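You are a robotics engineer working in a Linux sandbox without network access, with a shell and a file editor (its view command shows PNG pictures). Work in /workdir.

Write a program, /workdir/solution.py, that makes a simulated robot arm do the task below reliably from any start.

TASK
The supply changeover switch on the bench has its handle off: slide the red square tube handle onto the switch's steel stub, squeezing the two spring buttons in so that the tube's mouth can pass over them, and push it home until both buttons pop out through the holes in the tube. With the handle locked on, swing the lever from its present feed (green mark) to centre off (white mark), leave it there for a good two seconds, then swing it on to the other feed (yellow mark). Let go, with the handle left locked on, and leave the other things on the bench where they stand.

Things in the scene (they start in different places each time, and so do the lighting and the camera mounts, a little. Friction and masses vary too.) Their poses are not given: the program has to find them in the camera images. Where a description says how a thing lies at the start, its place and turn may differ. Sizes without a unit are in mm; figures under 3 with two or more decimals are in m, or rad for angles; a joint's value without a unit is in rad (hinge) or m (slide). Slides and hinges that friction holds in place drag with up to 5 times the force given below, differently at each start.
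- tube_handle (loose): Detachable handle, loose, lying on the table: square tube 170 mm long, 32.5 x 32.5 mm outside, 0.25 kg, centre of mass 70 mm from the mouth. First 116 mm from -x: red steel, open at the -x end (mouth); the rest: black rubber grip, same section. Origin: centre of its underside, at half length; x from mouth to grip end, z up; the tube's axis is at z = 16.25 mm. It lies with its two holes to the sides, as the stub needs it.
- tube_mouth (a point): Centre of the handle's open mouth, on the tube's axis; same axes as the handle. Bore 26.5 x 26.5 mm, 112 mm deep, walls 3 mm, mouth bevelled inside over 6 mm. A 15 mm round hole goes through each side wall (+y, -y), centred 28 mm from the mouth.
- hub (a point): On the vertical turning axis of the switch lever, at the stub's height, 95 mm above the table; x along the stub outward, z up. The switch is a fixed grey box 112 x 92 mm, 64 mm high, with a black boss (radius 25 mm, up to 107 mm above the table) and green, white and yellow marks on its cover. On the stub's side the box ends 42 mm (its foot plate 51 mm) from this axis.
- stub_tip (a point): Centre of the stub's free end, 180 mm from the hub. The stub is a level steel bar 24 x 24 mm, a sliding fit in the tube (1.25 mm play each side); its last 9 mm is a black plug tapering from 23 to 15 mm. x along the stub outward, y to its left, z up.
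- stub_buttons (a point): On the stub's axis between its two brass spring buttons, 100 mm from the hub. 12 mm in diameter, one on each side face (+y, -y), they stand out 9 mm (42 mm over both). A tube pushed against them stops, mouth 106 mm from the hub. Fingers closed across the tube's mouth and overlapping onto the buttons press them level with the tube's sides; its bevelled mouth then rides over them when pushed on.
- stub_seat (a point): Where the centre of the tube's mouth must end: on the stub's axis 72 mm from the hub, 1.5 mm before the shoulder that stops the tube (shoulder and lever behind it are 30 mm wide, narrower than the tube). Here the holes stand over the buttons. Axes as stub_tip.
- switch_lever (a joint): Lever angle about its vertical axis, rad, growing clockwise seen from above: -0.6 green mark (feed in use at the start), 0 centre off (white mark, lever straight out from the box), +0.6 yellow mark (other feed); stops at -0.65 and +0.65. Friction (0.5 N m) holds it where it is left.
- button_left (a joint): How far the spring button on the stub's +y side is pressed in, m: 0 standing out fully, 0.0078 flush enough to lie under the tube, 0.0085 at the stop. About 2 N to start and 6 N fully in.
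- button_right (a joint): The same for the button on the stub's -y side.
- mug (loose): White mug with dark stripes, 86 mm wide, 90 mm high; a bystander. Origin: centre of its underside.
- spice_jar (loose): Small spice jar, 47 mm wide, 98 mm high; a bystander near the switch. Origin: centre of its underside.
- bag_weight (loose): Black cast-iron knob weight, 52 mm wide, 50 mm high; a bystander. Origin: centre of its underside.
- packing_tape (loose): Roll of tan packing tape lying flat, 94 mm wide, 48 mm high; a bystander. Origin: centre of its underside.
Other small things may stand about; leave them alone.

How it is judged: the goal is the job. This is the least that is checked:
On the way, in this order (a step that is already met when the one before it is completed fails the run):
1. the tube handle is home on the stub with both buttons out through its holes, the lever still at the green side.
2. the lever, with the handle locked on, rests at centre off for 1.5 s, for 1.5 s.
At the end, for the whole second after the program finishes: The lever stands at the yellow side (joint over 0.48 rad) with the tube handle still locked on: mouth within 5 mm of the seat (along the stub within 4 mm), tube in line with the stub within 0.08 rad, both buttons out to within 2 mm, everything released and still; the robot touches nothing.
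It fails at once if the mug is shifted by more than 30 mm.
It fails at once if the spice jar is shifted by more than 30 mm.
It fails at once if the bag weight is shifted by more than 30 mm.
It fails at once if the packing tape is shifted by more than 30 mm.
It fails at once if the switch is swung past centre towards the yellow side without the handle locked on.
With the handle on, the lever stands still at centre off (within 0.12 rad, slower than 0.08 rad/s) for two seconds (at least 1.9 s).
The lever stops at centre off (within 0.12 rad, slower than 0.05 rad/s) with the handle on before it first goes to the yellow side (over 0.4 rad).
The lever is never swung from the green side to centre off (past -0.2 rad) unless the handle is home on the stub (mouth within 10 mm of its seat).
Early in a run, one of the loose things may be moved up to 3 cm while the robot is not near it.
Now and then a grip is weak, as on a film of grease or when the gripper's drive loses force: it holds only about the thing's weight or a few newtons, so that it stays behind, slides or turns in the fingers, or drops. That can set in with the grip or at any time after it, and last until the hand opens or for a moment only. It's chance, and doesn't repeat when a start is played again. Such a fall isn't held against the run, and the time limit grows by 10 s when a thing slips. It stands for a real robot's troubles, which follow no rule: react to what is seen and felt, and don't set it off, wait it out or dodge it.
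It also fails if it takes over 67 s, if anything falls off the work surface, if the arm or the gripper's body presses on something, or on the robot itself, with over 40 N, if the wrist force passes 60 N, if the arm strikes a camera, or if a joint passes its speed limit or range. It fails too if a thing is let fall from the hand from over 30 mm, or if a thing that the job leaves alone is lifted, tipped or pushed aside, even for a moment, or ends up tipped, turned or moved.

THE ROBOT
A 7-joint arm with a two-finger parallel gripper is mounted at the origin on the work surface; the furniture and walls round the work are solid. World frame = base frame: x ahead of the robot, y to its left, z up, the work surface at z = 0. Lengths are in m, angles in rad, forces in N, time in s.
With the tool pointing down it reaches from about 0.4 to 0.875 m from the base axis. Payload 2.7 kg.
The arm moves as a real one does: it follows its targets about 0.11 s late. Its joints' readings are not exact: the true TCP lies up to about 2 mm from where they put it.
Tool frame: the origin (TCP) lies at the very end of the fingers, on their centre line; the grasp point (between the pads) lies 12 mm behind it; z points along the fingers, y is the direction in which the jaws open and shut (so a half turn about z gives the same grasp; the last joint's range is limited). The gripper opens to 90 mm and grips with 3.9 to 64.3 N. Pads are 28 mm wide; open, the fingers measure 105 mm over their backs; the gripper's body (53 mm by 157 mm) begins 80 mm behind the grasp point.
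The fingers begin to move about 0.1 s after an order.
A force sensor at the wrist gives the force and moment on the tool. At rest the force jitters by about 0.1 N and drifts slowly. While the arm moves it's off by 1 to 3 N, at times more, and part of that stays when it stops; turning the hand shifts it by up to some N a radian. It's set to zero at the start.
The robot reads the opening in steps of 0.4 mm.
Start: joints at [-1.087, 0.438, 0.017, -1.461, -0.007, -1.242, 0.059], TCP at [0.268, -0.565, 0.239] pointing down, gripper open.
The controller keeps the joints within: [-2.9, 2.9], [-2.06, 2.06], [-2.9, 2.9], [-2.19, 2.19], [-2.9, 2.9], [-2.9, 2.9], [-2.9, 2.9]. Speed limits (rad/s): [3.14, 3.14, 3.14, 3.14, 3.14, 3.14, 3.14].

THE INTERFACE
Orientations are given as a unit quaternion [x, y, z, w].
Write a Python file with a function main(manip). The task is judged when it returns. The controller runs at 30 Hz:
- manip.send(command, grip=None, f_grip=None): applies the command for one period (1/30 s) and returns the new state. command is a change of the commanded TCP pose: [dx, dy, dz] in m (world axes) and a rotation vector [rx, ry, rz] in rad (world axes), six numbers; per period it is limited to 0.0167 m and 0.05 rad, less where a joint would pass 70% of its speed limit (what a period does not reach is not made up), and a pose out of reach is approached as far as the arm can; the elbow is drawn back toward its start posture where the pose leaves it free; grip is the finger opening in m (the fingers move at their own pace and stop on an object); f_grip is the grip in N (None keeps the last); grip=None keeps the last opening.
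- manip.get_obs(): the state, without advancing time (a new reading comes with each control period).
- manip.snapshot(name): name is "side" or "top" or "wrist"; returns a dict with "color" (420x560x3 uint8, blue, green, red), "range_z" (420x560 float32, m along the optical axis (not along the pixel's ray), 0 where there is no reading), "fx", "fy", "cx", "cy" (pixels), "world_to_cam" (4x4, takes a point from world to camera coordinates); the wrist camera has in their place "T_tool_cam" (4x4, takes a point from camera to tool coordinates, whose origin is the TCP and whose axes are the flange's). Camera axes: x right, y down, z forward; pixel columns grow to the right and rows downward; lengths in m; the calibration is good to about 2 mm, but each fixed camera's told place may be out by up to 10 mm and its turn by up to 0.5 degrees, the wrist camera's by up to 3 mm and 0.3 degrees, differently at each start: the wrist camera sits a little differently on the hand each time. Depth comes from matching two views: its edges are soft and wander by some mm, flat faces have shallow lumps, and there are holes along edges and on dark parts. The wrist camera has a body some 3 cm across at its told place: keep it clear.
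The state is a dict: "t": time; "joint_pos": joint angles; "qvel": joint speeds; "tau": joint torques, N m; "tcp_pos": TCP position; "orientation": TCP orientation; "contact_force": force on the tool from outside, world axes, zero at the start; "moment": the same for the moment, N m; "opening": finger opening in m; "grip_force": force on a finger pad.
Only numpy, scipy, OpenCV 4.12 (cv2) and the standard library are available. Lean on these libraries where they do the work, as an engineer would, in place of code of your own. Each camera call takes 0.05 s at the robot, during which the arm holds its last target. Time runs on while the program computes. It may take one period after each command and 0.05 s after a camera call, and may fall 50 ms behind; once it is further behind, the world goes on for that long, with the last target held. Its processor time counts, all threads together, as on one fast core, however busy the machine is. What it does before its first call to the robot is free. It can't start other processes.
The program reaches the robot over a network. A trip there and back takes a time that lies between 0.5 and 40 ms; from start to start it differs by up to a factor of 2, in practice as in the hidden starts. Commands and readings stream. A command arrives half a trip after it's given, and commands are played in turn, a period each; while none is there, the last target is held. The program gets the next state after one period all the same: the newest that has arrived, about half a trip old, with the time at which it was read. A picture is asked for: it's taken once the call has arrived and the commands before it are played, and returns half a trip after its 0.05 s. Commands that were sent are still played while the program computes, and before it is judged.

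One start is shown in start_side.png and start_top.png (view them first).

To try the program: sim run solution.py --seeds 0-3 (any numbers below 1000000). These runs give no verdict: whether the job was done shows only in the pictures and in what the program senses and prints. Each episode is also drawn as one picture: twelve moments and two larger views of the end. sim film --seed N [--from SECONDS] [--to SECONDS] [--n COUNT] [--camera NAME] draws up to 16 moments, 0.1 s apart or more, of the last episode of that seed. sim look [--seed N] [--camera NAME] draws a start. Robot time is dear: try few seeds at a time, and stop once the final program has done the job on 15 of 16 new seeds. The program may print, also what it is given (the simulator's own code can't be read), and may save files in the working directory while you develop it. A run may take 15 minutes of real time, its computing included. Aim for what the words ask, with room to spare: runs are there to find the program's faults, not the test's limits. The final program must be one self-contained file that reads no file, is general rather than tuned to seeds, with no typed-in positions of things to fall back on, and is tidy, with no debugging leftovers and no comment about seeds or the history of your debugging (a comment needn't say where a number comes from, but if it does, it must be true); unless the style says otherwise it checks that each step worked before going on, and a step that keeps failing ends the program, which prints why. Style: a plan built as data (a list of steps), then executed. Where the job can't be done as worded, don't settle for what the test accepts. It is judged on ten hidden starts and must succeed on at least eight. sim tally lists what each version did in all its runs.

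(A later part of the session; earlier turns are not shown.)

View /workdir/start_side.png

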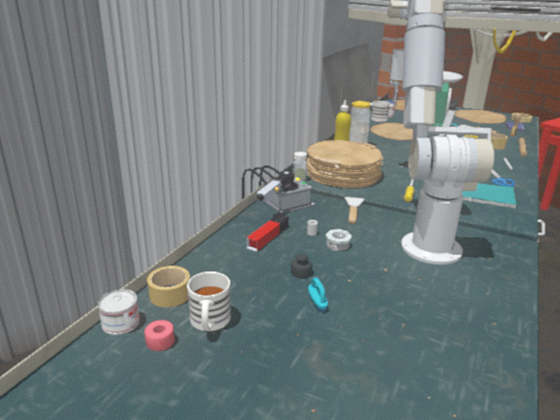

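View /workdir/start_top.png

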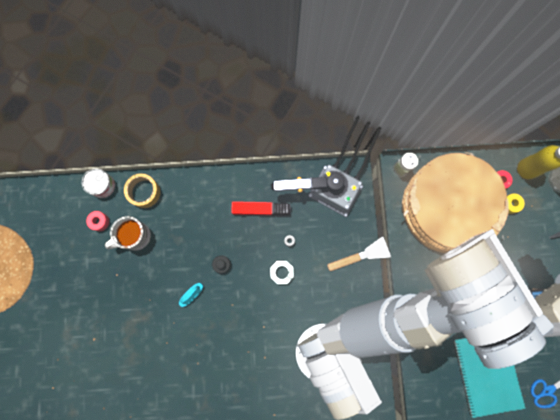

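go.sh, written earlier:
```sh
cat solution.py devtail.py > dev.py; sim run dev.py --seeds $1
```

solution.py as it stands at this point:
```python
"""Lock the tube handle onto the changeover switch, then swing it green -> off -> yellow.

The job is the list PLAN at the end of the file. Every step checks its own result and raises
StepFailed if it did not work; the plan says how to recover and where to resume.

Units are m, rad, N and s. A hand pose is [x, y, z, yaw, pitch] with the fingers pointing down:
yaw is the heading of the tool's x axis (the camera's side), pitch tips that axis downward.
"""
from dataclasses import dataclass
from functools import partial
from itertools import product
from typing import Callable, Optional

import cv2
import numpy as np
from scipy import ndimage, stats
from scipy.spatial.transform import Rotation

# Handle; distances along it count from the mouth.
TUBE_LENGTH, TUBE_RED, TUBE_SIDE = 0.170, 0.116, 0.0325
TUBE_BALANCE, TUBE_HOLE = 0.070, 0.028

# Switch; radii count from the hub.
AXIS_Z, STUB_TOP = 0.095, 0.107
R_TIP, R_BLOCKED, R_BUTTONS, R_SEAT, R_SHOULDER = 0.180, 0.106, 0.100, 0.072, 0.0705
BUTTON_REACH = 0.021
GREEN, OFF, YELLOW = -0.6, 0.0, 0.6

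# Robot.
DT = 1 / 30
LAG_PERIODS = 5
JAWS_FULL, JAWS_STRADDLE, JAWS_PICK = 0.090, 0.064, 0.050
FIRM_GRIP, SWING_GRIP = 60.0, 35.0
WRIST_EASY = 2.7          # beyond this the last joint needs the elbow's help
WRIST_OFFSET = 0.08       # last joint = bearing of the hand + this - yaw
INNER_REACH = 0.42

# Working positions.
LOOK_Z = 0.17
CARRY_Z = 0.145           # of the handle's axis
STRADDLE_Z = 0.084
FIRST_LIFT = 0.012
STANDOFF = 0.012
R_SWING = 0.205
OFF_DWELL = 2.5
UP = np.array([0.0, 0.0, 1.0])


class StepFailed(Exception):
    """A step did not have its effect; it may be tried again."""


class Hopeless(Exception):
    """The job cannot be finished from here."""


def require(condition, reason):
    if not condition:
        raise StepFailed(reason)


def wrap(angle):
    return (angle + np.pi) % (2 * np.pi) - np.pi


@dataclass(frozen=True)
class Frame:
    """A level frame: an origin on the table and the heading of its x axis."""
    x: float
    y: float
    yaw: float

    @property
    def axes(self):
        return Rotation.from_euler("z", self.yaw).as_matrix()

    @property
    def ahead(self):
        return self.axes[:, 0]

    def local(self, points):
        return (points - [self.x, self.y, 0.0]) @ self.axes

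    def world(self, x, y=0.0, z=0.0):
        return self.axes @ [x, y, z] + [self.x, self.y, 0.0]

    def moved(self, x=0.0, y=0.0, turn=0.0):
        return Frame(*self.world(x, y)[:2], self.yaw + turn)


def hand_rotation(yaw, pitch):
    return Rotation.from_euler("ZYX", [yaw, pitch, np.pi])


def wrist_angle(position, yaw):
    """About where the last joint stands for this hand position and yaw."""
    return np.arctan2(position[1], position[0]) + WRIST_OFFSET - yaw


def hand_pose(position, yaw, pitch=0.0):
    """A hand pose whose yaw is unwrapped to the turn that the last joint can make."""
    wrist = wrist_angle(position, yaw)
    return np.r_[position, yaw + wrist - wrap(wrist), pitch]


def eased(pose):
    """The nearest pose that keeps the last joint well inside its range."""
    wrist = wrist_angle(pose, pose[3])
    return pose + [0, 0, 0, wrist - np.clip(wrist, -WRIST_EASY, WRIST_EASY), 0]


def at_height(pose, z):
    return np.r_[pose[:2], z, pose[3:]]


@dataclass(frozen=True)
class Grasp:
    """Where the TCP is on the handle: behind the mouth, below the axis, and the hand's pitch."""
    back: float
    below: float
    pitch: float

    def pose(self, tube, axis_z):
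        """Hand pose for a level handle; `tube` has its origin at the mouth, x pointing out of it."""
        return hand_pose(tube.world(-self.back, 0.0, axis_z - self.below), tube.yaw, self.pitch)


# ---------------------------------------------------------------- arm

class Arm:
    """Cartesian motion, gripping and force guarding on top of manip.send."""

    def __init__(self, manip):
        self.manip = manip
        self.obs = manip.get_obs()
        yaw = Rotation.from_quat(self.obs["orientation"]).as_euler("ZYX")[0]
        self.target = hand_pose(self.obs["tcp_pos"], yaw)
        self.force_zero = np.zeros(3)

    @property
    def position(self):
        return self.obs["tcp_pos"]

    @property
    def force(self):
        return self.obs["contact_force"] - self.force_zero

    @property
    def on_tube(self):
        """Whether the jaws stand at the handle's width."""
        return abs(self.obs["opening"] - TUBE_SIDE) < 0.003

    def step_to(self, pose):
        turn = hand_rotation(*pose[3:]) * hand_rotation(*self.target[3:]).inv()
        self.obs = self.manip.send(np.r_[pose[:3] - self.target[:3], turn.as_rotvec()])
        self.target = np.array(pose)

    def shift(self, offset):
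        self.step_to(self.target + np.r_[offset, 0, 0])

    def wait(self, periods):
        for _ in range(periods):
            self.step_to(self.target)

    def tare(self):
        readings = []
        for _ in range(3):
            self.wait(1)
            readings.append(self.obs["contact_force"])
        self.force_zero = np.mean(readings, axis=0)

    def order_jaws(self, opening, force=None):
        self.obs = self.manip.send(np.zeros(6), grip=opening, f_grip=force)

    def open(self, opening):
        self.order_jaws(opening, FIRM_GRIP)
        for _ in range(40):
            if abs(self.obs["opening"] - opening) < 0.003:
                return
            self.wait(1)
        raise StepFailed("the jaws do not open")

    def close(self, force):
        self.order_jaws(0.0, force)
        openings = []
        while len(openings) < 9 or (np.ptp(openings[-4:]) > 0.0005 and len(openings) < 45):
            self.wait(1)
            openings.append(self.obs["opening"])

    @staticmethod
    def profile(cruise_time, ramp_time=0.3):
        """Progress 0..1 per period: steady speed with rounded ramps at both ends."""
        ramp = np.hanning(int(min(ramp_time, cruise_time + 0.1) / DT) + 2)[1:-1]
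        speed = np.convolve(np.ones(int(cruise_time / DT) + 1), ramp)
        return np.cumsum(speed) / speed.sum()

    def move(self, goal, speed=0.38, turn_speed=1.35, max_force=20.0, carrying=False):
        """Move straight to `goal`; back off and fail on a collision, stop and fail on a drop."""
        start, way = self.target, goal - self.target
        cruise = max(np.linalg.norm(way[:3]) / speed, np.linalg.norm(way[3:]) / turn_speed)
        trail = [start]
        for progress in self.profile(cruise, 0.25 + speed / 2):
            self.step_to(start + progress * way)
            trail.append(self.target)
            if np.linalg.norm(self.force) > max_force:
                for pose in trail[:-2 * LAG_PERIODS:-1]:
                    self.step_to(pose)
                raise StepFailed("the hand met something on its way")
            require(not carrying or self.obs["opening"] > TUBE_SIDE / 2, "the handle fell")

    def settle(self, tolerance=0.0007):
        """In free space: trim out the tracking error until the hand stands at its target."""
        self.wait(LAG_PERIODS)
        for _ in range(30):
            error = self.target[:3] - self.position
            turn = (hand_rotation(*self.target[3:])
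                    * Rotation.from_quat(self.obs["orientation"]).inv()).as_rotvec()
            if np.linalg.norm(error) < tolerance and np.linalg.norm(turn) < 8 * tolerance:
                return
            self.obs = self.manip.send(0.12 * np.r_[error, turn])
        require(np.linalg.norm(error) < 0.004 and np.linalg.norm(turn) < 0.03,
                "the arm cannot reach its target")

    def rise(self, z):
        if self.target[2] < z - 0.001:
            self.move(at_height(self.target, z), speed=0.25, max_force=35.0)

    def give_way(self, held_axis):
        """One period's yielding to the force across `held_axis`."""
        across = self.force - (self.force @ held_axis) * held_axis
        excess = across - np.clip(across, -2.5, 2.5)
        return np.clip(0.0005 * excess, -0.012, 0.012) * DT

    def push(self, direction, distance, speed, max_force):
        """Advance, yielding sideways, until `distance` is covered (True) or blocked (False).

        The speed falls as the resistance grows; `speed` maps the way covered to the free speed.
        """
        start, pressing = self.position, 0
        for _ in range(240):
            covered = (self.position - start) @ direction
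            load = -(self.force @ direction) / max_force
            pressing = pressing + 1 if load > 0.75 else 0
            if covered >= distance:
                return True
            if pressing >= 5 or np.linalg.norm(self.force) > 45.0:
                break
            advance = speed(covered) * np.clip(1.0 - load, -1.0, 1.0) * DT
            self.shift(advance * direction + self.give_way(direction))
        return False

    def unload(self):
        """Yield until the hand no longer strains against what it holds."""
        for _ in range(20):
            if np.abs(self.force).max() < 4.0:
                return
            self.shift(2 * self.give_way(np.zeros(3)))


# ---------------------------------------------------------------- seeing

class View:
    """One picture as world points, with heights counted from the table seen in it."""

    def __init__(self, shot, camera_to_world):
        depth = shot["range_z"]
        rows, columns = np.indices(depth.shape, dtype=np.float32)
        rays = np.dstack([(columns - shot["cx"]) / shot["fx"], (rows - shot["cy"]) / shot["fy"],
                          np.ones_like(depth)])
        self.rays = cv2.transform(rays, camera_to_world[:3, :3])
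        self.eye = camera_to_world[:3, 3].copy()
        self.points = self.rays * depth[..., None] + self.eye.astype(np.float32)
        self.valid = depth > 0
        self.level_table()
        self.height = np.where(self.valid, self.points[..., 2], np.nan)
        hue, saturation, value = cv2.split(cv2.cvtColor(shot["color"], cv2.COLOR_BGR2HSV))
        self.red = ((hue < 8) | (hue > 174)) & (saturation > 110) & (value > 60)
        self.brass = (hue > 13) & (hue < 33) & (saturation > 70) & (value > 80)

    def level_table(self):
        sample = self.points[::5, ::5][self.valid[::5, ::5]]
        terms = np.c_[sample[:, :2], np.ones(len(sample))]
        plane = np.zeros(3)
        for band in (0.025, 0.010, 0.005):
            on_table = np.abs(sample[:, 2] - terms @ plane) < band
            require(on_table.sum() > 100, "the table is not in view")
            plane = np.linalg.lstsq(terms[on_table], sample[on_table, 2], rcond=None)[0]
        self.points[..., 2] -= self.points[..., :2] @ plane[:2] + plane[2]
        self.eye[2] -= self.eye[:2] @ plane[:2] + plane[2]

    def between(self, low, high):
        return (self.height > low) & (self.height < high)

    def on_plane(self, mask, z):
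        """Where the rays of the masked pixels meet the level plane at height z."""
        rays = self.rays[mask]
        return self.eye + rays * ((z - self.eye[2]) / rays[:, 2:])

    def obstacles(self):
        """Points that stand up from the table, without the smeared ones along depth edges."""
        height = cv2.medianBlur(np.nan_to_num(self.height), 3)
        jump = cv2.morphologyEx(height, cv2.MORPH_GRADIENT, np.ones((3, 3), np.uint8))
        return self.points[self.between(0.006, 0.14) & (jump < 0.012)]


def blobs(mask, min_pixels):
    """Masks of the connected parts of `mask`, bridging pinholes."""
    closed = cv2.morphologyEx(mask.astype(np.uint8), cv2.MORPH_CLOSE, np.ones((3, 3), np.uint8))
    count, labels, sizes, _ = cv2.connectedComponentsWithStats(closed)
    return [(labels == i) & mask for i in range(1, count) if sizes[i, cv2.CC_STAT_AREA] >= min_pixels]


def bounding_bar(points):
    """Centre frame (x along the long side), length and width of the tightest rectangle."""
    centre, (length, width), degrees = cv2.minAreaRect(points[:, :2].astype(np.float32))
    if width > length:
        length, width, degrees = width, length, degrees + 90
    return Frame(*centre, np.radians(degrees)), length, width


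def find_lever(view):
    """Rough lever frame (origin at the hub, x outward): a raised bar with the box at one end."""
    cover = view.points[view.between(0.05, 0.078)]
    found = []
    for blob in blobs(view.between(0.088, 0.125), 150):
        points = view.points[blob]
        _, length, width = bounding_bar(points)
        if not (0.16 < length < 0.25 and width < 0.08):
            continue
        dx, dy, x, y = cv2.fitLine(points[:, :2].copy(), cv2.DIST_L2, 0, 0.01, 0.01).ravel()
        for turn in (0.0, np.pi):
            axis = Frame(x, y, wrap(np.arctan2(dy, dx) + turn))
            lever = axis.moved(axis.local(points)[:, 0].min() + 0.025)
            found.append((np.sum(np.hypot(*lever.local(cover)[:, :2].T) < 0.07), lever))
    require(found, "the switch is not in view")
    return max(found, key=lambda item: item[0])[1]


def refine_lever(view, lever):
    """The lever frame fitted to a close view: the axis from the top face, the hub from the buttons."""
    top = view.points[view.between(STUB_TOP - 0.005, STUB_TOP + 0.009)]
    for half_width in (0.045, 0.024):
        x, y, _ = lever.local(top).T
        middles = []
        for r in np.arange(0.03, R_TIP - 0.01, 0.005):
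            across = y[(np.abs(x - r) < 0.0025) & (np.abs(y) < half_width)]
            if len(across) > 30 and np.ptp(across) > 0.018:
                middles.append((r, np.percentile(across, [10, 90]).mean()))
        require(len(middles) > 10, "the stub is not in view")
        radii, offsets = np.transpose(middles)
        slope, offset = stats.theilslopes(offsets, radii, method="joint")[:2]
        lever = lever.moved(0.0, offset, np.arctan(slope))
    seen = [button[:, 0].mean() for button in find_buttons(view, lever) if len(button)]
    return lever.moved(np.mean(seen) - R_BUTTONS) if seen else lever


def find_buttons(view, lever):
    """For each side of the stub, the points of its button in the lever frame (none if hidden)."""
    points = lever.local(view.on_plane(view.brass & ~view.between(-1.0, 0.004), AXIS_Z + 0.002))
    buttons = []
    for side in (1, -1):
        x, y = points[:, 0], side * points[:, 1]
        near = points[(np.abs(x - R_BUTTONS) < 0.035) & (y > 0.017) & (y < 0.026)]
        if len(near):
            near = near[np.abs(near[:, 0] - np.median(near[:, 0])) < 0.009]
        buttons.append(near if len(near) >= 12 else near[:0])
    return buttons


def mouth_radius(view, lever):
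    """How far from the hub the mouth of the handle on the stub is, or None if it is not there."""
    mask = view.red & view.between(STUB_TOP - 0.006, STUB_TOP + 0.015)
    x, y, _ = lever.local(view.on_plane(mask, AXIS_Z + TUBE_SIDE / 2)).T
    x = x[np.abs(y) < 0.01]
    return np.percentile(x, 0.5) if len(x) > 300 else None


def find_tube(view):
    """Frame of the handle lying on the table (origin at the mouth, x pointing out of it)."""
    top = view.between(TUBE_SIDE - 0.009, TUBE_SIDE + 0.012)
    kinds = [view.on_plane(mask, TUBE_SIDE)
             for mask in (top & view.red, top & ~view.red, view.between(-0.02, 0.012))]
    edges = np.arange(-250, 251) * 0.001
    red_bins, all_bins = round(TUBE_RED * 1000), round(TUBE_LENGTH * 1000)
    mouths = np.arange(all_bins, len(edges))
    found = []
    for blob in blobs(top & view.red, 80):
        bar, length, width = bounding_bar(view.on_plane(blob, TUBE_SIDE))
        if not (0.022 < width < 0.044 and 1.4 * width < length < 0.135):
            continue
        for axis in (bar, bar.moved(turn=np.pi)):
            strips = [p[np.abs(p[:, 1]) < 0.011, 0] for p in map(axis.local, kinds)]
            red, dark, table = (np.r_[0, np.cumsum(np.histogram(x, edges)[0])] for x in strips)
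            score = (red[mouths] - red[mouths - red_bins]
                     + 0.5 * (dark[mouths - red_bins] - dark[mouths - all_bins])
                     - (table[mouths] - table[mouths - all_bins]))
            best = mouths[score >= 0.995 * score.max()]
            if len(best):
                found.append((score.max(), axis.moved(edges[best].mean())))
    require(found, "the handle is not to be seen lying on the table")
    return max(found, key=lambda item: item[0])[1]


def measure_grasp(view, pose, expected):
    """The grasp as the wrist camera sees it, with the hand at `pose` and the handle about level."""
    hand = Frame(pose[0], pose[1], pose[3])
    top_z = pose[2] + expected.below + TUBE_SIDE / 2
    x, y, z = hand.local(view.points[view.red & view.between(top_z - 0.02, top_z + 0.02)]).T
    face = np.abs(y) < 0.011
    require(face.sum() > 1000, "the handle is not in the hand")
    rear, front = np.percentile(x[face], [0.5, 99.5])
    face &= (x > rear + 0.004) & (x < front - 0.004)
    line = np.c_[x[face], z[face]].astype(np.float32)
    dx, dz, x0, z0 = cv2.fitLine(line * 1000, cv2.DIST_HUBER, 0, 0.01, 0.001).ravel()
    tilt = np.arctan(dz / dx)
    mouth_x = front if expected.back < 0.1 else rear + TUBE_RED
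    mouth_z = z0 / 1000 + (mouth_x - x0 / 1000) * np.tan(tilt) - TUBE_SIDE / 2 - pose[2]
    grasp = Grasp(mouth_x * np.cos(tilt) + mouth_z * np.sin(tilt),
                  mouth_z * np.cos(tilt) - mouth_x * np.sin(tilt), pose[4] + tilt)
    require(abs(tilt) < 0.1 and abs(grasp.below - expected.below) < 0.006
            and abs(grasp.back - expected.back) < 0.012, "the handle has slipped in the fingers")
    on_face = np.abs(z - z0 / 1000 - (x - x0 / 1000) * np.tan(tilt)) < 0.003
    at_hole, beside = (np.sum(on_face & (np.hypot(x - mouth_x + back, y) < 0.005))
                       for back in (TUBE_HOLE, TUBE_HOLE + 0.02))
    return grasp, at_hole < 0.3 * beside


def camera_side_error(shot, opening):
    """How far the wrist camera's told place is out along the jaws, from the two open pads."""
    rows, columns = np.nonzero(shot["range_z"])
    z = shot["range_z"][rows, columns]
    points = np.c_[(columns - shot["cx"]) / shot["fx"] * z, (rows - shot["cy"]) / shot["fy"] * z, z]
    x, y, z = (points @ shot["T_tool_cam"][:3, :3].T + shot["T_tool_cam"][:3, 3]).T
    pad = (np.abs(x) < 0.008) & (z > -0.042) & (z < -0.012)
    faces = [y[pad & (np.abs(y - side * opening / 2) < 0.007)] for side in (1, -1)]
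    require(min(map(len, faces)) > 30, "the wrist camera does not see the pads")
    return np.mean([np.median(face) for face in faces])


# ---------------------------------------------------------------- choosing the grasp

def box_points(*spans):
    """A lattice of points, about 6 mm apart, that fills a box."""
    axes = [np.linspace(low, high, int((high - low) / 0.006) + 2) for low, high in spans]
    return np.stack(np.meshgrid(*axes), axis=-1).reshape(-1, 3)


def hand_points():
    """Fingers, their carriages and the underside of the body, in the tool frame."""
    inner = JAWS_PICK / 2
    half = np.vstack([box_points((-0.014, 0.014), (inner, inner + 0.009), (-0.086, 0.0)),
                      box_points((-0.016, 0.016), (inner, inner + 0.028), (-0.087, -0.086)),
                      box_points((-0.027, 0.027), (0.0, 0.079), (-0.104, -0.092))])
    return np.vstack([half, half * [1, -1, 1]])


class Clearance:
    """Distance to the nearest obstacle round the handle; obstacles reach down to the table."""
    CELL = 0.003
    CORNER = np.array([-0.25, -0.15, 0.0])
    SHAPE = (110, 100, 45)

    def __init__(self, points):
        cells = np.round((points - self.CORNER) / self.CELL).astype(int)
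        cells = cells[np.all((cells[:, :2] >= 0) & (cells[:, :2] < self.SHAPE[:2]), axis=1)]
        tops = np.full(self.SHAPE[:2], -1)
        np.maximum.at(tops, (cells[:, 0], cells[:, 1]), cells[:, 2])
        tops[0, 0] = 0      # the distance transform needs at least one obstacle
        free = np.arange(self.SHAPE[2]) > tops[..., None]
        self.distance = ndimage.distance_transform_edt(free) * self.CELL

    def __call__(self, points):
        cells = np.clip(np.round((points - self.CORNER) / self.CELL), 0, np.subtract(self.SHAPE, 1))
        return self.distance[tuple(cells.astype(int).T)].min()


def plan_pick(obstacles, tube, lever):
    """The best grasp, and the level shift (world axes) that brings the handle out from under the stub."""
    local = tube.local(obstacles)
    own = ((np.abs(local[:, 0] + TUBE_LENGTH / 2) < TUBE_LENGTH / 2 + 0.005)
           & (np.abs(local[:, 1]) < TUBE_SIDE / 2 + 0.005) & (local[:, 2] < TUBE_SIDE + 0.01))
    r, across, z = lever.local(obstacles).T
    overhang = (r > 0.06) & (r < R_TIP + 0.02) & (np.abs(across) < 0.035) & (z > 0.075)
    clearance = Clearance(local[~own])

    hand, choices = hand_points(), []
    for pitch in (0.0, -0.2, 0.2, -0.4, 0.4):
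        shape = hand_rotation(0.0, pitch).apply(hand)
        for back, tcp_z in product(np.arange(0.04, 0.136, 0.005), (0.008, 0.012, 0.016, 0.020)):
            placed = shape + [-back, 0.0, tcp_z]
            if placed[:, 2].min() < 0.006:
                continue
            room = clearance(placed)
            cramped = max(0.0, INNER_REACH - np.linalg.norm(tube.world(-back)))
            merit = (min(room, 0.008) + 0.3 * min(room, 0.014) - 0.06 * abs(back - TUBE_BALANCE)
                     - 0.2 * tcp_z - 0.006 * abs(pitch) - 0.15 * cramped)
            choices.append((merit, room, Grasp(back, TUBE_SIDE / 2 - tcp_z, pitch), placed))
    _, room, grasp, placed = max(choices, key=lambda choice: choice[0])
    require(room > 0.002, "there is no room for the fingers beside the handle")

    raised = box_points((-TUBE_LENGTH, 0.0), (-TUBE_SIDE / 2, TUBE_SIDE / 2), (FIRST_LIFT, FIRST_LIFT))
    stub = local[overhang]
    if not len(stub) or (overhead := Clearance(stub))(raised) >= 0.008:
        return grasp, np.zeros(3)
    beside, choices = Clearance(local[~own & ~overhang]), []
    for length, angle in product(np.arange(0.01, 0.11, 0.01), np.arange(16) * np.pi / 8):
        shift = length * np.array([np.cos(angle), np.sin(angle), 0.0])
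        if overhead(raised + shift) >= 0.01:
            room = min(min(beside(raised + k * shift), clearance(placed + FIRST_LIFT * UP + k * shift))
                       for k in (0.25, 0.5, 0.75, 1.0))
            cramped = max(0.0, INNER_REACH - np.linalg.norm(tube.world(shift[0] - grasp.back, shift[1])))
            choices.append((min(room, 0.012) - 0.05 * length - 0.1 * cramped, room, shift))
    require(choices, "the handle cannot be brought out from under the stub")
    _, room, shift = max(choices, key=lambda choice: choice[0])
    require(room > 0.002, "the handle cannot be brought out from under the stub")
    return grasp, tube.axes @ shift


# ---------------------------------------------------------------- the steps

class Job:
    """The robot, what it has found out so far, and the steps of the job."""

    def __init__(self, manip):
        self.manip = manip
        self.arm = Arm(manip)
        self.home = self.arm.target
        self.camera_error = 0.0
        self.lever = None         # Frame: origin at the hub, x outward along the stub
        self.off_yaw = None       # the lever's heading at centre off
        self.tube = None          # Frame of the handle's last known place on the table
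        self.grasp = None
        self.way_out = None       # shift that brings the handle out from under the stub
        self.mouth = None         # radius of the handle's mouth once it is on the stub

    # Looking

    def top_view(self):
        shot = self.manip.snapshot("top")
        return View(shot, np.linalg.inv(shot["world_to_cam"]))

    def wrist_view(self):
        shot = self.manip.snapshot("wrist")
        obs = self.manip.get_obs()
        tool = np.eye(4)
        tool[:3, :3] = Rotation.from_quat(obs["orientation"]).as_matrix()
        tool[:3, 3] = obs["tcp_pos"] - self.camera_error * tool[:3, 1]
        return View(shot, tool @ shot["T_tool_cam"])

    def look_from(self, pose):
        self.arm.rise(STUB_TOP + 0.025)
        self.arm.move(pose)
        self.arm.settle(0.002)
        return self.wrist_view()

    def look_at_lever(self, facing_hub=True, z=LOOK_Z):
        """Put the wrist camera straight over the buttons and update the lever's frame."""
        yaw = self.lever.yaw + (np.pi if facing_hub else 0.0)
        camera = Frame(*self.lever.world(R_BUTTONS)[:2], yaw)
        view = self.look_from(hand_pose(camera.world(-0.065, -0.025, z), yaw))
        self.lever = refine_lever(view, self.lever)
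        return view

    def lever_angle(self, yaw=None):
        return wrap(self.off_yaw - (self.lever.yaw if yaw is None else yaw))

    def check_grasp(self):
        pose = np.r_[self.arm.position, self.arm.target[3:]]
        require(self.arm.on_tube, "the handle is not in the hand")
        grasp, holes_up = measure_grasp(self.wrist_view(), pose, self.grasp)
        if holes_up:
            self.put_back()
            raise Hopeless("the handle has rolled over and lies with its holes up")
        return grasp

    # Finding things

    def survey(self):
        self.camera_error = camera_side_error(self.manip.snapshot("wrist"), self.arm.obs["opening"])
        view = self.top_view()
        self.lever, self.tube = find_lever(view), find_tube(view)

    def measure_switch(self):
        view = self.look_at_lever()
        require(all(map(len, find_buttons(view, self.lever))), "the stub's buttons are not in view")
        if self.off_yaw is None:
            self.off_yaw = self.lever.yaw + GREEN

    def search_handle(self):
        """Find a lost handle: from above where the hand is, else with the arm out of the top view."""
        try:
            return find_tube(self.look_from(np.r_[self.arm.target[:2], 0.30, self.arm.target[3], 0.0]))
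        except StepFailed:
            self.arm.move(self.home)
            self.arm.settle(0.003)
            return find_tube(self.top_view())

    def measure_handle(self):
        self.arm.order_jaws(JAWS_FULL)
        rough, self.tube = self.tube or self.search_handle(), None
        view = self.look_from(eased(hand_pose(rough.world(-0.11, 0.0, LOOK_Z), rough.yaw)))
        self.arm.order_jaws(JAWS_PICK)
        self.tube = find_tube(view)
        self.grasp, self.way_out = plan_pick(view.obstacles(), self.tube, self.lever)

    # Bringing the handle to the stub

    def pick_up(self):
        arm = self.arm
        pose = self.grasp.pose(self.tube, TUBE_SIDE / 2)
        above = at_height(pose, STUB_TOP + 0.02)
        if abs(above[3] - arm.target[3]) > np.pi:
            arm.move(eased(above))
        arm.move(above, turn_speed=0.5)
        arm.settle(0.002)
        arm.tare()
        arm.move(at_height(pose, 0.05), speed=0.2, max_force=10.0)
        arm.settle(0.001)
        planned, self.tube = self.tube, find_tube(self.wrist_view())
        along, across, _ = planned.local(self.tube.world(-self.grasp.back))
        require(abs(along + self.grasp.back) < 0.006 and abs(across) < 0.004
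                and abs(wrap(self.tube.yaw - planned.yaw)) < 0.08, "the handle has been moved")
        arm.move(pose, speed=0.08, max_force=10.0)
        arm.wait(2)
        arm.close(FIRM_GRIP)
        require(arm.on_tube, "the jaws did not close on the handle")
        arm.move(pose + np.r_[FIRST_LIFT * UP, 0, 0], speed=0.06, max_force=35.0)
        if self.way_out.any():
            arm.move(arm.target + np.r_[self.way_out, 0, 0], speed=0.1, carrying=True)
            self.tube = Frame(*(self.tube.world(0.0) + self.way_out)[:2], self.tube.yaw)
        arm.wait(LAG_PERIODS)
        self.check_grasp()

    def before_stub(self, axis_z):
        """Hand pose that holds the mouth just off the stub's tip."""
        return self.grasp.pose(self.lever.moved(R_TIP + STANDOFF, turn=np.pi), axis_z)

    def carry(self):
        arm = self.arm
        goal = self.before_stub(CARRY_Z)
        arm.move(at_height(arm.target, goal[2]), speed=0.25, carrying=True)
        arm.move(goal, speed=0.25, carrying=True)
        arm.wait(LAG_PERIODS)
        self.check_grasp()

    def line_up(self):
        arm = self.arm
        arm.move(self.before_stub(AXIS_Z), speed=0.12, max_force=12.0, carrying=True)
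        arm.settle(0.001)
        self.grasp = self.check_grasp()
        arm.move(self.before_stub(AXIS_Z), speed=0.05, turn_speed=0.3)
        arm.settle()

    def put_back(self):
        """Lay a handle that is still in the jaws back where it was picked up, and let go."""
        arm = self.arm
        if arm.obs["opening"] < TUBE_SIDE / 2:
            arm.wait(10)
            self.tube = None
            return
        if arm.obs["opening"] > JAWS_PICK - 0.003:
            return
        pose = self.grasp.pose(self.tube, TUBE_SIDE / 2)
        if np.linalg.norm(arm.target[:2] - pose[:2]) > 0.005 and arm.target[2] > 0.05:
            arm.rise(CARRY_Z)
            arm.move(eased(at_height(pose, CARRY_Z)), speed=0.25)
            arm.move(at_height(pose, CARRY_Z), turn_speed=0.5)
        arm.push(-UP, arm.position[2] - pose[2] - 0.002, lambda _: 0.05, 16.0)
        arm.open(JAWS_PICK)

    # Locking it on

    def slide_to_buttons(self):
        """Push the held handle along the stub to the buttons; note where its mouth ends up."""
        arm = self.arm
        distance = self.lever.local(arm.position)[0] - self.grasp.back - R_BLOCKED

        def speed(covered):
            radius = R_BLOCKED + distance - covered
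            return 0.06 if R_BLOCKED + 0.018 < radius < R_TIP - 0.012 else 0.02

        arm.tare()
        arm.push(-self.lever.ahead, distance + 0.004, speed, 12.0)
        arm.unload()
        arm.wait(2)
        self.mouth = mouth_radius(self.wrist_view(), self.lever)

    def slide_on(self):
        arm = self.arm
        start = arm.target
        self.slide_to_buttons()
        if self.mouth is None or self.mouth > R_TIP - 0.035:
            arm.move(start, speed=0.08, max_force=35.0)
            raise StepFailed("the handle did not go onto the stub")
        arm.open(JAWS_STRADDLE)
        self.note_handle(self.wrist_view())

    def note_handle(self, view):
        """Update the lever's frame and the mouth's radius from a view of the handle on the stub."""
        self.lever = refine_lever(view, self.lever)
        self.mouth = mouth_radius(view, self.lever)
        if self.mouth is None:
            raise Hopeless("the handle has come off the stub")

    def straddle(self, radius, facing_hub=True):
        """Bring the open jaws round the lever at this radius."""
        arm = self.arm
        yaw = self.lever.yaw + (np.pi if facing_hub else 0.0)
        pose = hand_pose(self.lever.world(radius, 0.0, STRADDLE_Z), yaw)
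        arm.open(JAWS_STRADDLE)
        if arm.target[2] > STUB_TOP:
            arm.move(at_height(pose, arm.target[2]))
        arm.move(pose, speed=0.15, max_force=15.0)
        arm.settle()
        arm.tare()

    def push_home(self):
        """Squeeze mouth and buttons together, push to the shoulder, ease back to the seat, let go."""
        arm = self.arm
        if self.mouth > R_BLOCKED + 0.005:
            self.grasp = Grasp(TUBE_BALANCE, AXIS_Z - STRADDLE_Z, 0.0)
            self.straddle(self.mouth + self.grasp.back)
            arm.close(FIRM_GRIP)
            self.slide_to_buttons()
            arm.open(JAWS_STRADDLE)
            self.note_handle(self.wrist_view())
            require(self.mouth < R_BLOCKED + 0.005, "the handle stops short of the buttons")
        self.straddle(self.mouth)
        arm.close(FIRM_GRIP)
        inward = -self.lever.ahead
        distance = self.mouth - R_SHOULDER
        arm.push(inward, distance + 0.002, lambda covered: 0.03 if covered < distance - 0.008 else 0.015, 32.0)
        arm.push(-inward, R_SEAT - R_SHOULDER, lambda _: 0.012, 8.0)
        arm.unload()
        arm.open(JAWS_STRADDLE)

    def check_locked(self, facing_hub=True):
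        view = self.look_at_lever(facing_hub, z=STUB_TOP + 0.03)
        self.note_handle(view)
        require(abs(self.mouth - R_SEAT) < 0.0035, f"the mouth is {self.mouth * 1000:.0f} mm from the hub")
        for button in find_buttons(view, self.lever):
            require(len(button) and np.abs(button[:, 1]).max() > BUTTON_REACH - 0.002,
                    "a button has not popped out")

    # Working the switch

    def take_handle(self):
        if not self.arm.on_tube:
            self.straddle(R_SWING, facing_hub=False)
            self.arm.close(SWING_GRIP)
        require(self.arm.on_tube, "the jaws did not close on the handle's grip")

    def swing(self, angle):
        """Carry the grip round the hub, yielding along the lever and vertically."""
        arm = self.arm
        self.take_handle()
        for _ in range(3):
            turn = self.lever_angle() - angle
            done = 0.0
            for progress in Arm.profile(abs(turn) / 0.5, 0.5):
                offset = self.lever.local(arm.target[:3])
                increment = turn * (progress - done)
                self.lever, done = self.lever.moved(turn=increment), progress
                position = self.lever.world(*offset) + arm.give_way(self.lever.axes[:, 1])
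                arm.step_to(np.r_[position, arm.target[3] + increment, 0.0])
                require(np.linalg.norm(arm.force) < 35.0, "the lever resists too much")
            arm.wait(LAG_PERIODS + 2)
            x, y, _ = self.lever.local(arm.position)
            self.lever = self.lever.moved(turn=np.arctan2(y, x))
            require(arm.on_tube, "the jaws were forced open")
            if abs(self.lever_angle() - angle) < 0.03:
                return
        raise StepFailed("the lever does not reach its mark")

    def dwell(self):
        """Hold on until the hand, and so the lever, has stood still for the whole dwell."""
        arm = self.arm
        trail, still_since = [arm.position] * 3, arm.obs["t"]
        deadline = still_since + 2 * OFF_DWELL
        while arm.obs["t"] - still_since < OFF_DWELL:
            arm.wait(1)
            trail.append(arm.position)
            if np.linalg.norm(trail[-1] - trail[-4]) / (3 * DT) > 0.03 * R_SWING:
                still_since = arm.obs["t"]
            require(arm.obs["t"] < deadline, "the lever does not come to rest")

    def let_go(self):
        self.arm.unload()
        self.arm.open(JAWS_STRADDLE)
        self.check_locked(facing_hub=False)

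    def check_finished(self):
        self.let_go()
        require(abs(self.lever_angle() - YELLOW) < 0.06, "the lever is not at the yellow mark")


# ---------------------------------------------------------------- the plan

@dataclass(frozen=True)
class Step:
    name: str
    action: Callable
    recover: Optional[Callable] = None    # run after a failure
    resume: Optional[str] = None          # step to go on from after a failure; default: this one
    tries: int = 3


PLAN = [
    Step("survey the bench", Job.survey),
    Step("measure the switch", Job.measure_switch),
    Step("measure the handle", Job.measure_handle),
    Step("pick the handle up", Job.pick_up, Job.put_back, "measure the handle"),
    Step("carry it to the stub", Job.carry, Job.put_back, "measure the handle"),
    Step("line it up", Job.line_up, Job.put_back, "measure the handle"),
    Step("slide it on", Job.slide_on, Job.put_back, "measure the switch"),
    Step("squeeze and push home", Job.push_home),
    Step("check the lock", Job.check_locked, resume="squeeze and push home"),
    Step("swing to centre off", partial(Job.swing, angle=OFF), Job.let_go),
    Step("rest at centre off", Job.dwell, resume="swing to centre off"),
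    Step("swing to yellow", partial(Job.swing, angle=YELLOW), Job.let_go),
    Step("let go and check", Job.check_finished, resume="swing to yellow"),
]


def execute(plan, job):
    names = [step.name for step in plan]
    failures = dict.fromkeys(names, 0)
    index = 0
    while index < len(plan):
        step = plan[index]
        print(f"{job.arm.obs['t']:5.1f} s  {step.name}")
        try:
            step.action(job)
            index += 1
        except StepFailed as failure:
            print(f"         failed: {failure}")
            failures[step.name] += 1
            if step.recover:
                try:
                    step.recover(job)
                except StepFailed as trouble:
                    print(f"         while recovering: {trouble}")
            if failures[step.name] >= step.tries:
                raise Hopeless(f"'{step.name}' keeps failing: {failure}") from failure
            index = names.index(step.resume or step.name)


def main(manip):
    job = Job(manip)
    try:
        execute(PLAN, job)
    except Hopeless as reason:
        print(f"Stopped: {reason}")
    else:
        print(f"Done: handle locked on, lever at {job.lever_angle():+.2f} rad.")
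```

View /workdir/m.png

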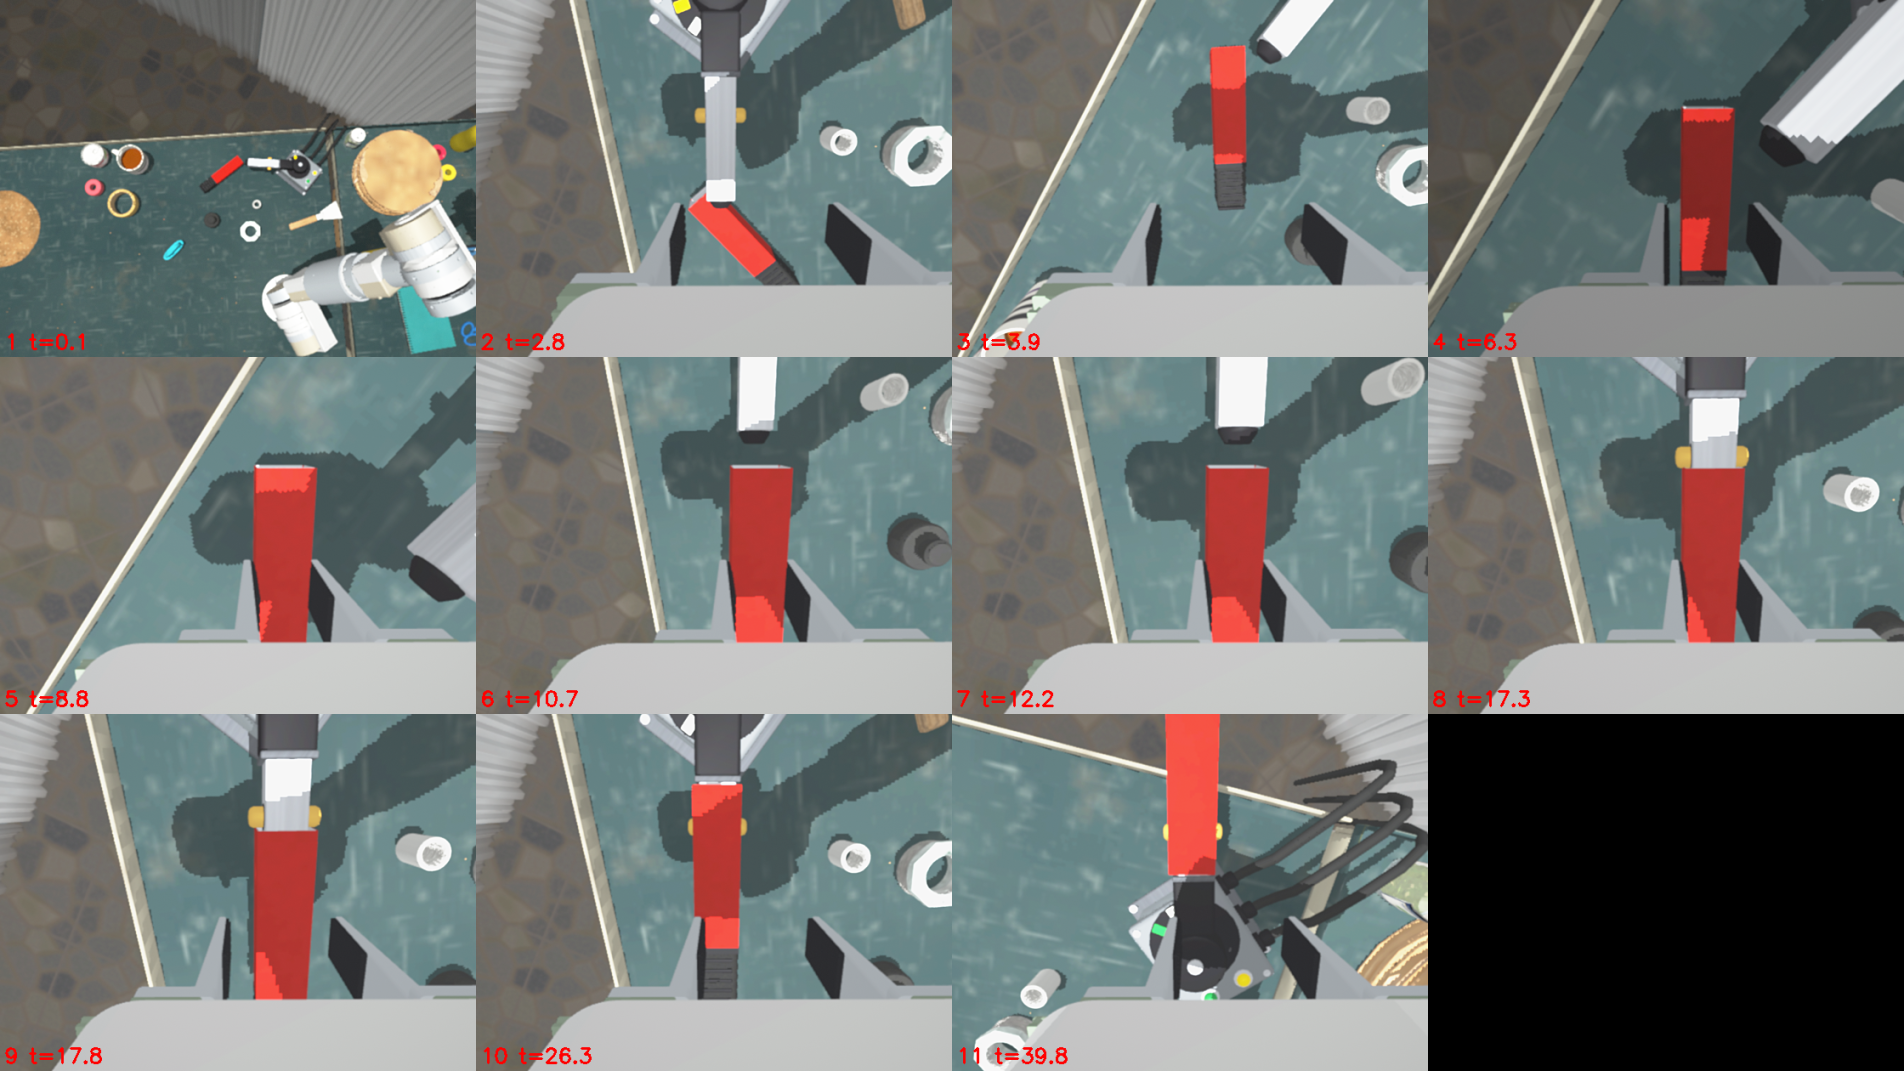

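```bash
cd /workdir; python3 - <<'E'
s=open('solution.py').read()
a=s.index('    def settle(');b=s.index('    def rise(')
s=s[:a]+'''    def settle(self, tolerance=0.0012):
        """In free space: wait for the hand to arrive, making up any motion the controller cut short.

        Errors of a millimetre or two are joint friction, which the controller works off by itself.
        """
        self.wait(LAG_PERIODS)
        for _ in range(4):
            for _ in range(12):
                error = self.target[:3] - self.position
                turn = (hand_rotation(*self.target[3:])
                        * Rotation.from_quat(self.obs["orientation"]).inv()).as_rotvec()
                miss = max(np.linalg.norm(error), np.linalg.norm(turn) / 6)
                if miss < tolerance:
                    return
                self.wait(1)
            if miss < 0.0035:
                return
            for _ in range(6):
                self.obs = self.manip.send(np.r_[error, turn] / 7)
        raise StepFailed("the arm cannot reach its target")

'''+s[b:]
s=s.replace("arm.settle(0.001)","arm.settle()").replace("arm.settle(0.002)","arm.settle(0.003)")
s=s.replace("np.clip(1.0 - load, -1.0, 1.0)","np.clip(1.0 - load, -1.0, 2.5)")
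s=s.replace("(saturation > 110) & (value > 60)","(saturation > 110) & (value > 40)").replace("(saturation > 70) & (value > 80)","(saturation > 70) & (value > 55)")
a=s.index('        distance = self.mouth - R_SHOULDER');b=s.index('        arm.unload()\n        arm.open(JAWS_STRADDLE)\n\n    def check_locked')
s=s[:a]+'''        over_buttons = max(0.0, self.mouth - R_SHOULDER - 0.012)
        if arm.push(inward, over_buttons, lambda _: 0.03, 36.0):
            arm.push(inward, 0.015, lambda _: 0.025, 20.0)
        arm.push(-inward, 0.0004, lambda _: 0.012, 8.0)
'''+s[b:]
s=s.replace('''            arm.wait(1)
            trail.append(arm.position)
''','''            arm.shift(arm.give_way(self.lever.axes[:, 1]))
            trail.append(arm.position)
''')
s=s.replace('''        view = self.look_at_lever(facing_hub, z=STUB_TOP + 0.03)
        self.note_handle(view)
''','''        view = self.look_at_lever(facing_hub, z=STUB_TOP + 0.03)
        self.note_handle(view)
''')
open('solution.py','w').write(s)
E
for s in 1 11 30 15; do sh go.sh $s; done
```

```text
seed 1: ran (60.74 s, 0.33 s of it while the program computed)
  peaks (forces smoothed over 0.04 s; joint_speed as a share of its limit): {'wrist_N': 59.54, 'joint_speed': 0.42}
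  printed:
      0.0 s  survey the bench
                . camera_side_error -0.0023
                . find_lever 0.4252 0.0325 1.393
                . find_tube 0.4205 0.1408 5.079
      0.0 s  measure the switch
                . refine_lever 0.4342 0.0179 1.385
      2.8 s  measure the handle
                . find_tube 0.4547 0.1192 5.095
                . plan_pick 0.1100 0.0083 0.000[-0.046 -0.019  0.   ]
      3.9 s  pick the handle up
                . find_tube 0.4543 0.1200 5.100
                . measure_grasp 0.1093 0.0076 -0.002
      8.7 s  carry it to the stub
             failed: the handle has slipped in the fingers
     14.8 s  measure the handle
                . find_tube 0.4094 0.1028 5.106
                . plan_pick 0.1100 0.0083 0.000[0. 0. 0.]
     16.3 s  pick the handle up
                . find_tube 0.4095 0.1024 5.103
                . measure_grasp 0.1113 0.0066 -0.090
     19.9 s  carry it to the stub
             failed: the handle has slipped in the fingers
     26.1 s  measure the handle
                . find_tube 0.4113 0.1015 5.101
                . plan_pick 0.1100 0.0083 0.000[0. 0. 0.]
     27.6 s  pick the handle up
                . find_tube 0.4117 0.1018 5.103
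                . measure_grasp 0.1102 0.0079 -0.004
     31.3 s  carry it to the stub
                . measure_grasp 0.1090 0.0079 0.000
     33.4 s  line it up
                . measure_grasp 0.1100 0.0077 0.002
     34.8 s  slide it on
                . mouth_radius 0.1067
                . refine_lever 0.4338 0.0185 1.379
                . mouth_radius 0.1078
     39.4 s  squeeze and push home
     44.7 s  check the lock
                . refine_lever 0.4339 0.0186 1.389
                . refine_lever 0.4339 0.0186 1.388
                . mouth_radius 0.0731
     45.9 s  swing to centre off
     52.5 s  rest at centre off
     55.0 s  swing to yellow
     57.0 s  let go and check
                . refine_lever 0.4327 0.0171 0.165
                . refine_lever 0.4327 0.0169 0.167
                . mouth_radius 0.0732
    Done: handle locked on, lever at +0.62 rad.
    max|q| [1.087 0.625 0.372 2.174 0.157 1.242 2.334] d/r_214377744.pkl
seed 1 drawn, picture: /workdir/pics/film_6_1.png
1 run
seed 11: ran (39.97 s, 0.15 s of it while the program computed)
  peaks (forces smoothed over 0.04 s; joint_speed as a share of its limit): {'wrist_N': 18.19, 'joint_speed': 0.5}
  printed:
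      0.0 s  survey the bench
                . camera_side_error 0.0008
                . find_lever 0.4380 0.0223 1.434
                . find_tube 0.4288 0.2522 1.196
      0.0 s  measure the switch
                . refine_lever 0.4491 0.0266 1.392
      2.7 s  measure the handle
                . find_tube 0.4364 0.2770 1.172
                . plan_pick 0.0450 0.0043 0.400[0. 0. 0.]
      5.7 s  pick the handle up
                . find_tube 0.4357 0.2771 1.172
                . measure_grasp 0.0447 0.0031 0.397
     10.4 s  carry it to the stub
                . measure_grasp 0.0443 0.0029 0.398
     14.0 s  line it up
                . measure_grasp 0.0441 0.0030 0.400
     15.3 s  slide it on
                . mouth_radius 0.1073
                . refine_lever 0.4502 0.0261 1.400
                . mouth_radius 0.1092
     19.3 s  squeeze and push home
     24.0 s  check the lock
                . refine_lever 0.4496 0.0276 1.401
                . refine_lever 0.4496 0.0276 1.401
                . mouth_radius 0.0735
     25.1 s  swing to centre off
     31.3 s  rest at centre off
     34.1 s  swing to yellow
     36.0 s  let go and check
                . refine_lever 0.4477 0.0247 0.177
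                . refine_lever 0.4477 0.0247 0.177
                . mouth_radius 0.073
    Done: handle locked on, lever at +0.61 rad.
    max|q| [1.087 0.665 0.361 2.132 0.68  1.406 2.266] d/r_214412627.pkl
seed 11 drawn, picture: /workdir/pics/film_7_11.png
1 run
seed 30: ran (43.54 s, 0.17 s of it while the program computed)
  peaks (forces smoothed over 0.04 s; joint_speed as a share of its limit): {'wrist_N': 17.25, 'joint_speed': 0.41}
  printed:
      0.0 s  survey the bench
                . camera_side_error -0.0002
                . find_lever 0.4448 -0.0625 1.534
                . find_tube 0.3418 0.2686 3.371
      0.0 s  measure the switch
                . refine_lever 0.4563 -0.0658 1.536
      2.5 s  measure the handle
                . find_tube 0.3684 0.2867 3.354
                . plan_pick 0.0700 0.0083 0.000[0. 0. 0.]
      7.0 s  pick the handle up
                . find_tube 0.3699 0.2874 3.359
                . measure_grasp 0.0668 0.0072 0.002
     10.8 s  carry it to the stub
                . measure_grasp 0.0659 0.0060 -0.006
     15.9 s  line it up
                . measure_grasp 0.0665 0.0065 -0.003
     17.6 s  slide it on
                . mouth_radius 0.1079
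                . refine_lever 0.4562 -0.0643 1.530
                . mouth_radius 0.1079
     22.2 s  squeeze and push home
     26.6 s  check the lock
                . refine_lever 0.4557 -0.0646 1.531
                . refine_lever 0.4558 -0.0646 1.531
                . mouth_radius 0.0747
     27.8 s  swing to centre off
     34.4 s  rest at centre off
     38.2 s  swing to yellow
     40.2 s  let go and check
                . refine_lever 0.4553 -0.0665 0.322
                . refine_lever 0.4554 -0.0668 0.324
                . mouth_radius 0.0732
    Done: handle locked on, lever at +0.61 rad.
    max|q| [1.087 0.642 0.692 2.125 0.395 1.242 2.669] d/r_214448241.pkl
seed 30 drawn, picture: /workdir/pics/film_8_30.png
1 run
seed 15: ran (52.5 s, 0.08 s of it while the program computed)
  peaks (forces smoothed over 0.04 s; joint_speed as a share of its limit): {'wrist_N': 17.96, 'joint_speed': 0.42}
  printed:
      0.0 s  survey the bench
                . camera_side_error -0.0028
                . find_lever 0.4353 -0.0369 1.368
                . find_tube 0.2728 0.3437 2.658
      0.0 s  measure the switch
                . refine_lever 0.4390 -0.0427 1.359
      2.6 s  measure the handle
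                . find_tube 0.2946 0.3558 2.650
                . plan_pick 0.0950 0.0083 0.000[0. 0. 0.]
      6.7 s  pick the handle up
                . find_tube 0.2938 0.3569 2.645
                . measure_grasp 0.0964 0.0075 -0.000
     10.4 s  carry it to the stub
                . measure_grasp 0.0945 0.0068 -0.004
     15.1 s  line it up
                . measure_grasp 0.0957 0.0071 -0.002
     16.7 s  slide it on
                . mouth_radius 0.1068
                . refine_lever 0.4383 -0.0421 1.354
                . mouth_radius 0.1077
     21.3 s  squeeze and push home
     26.2 s  check the lock
                . refine_lever 0.4387 -0.0419 1.365
                . refine_lever 0.4388 -0.0419 1.365
                . mouth_radius 0.0741
     27.4 s  swing to centre off
     34.0 s  rest at centre off
     37.9 s  swing to yellow
     39.8 s  let go and check
                . refine_lever 0.4392 -0.0436 0.144
                . refine_lever 0.4392 -0.0436 0.144
                . mouth_radius 0.0636
             failed: the mouth is 64 mm from the hub
     41.7 s  swing to yellow
     44.5 s  let go and check
                . refine_lever 0.4391 -0.0434 0.158
                . refine_lever 0.4391 -0.0435 0.159
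                . mouth_radius 0.0643
             failed: the mouth is 64 mm from the hub
     46.4 s  swing to yellow
     49.1 s  let go and check
                . refine_lever 0.4393 -0.0437 0.158
                . refine_lever 0.4393 -0.0438 0.159
                . mouth_radius 0.0635
             failed: the mouth is 64 mm from the hub
    Stopped: 'let go and check' keeps failing: the mouth is 64 mm from the hub
    max|q| [1.087 0.631 0.62  2.103 0.381 1.242 2.191] d/r_214493188.pkl
seed 15 drawn, picture: /workdir/pics/film_9_15.png
1 run
```

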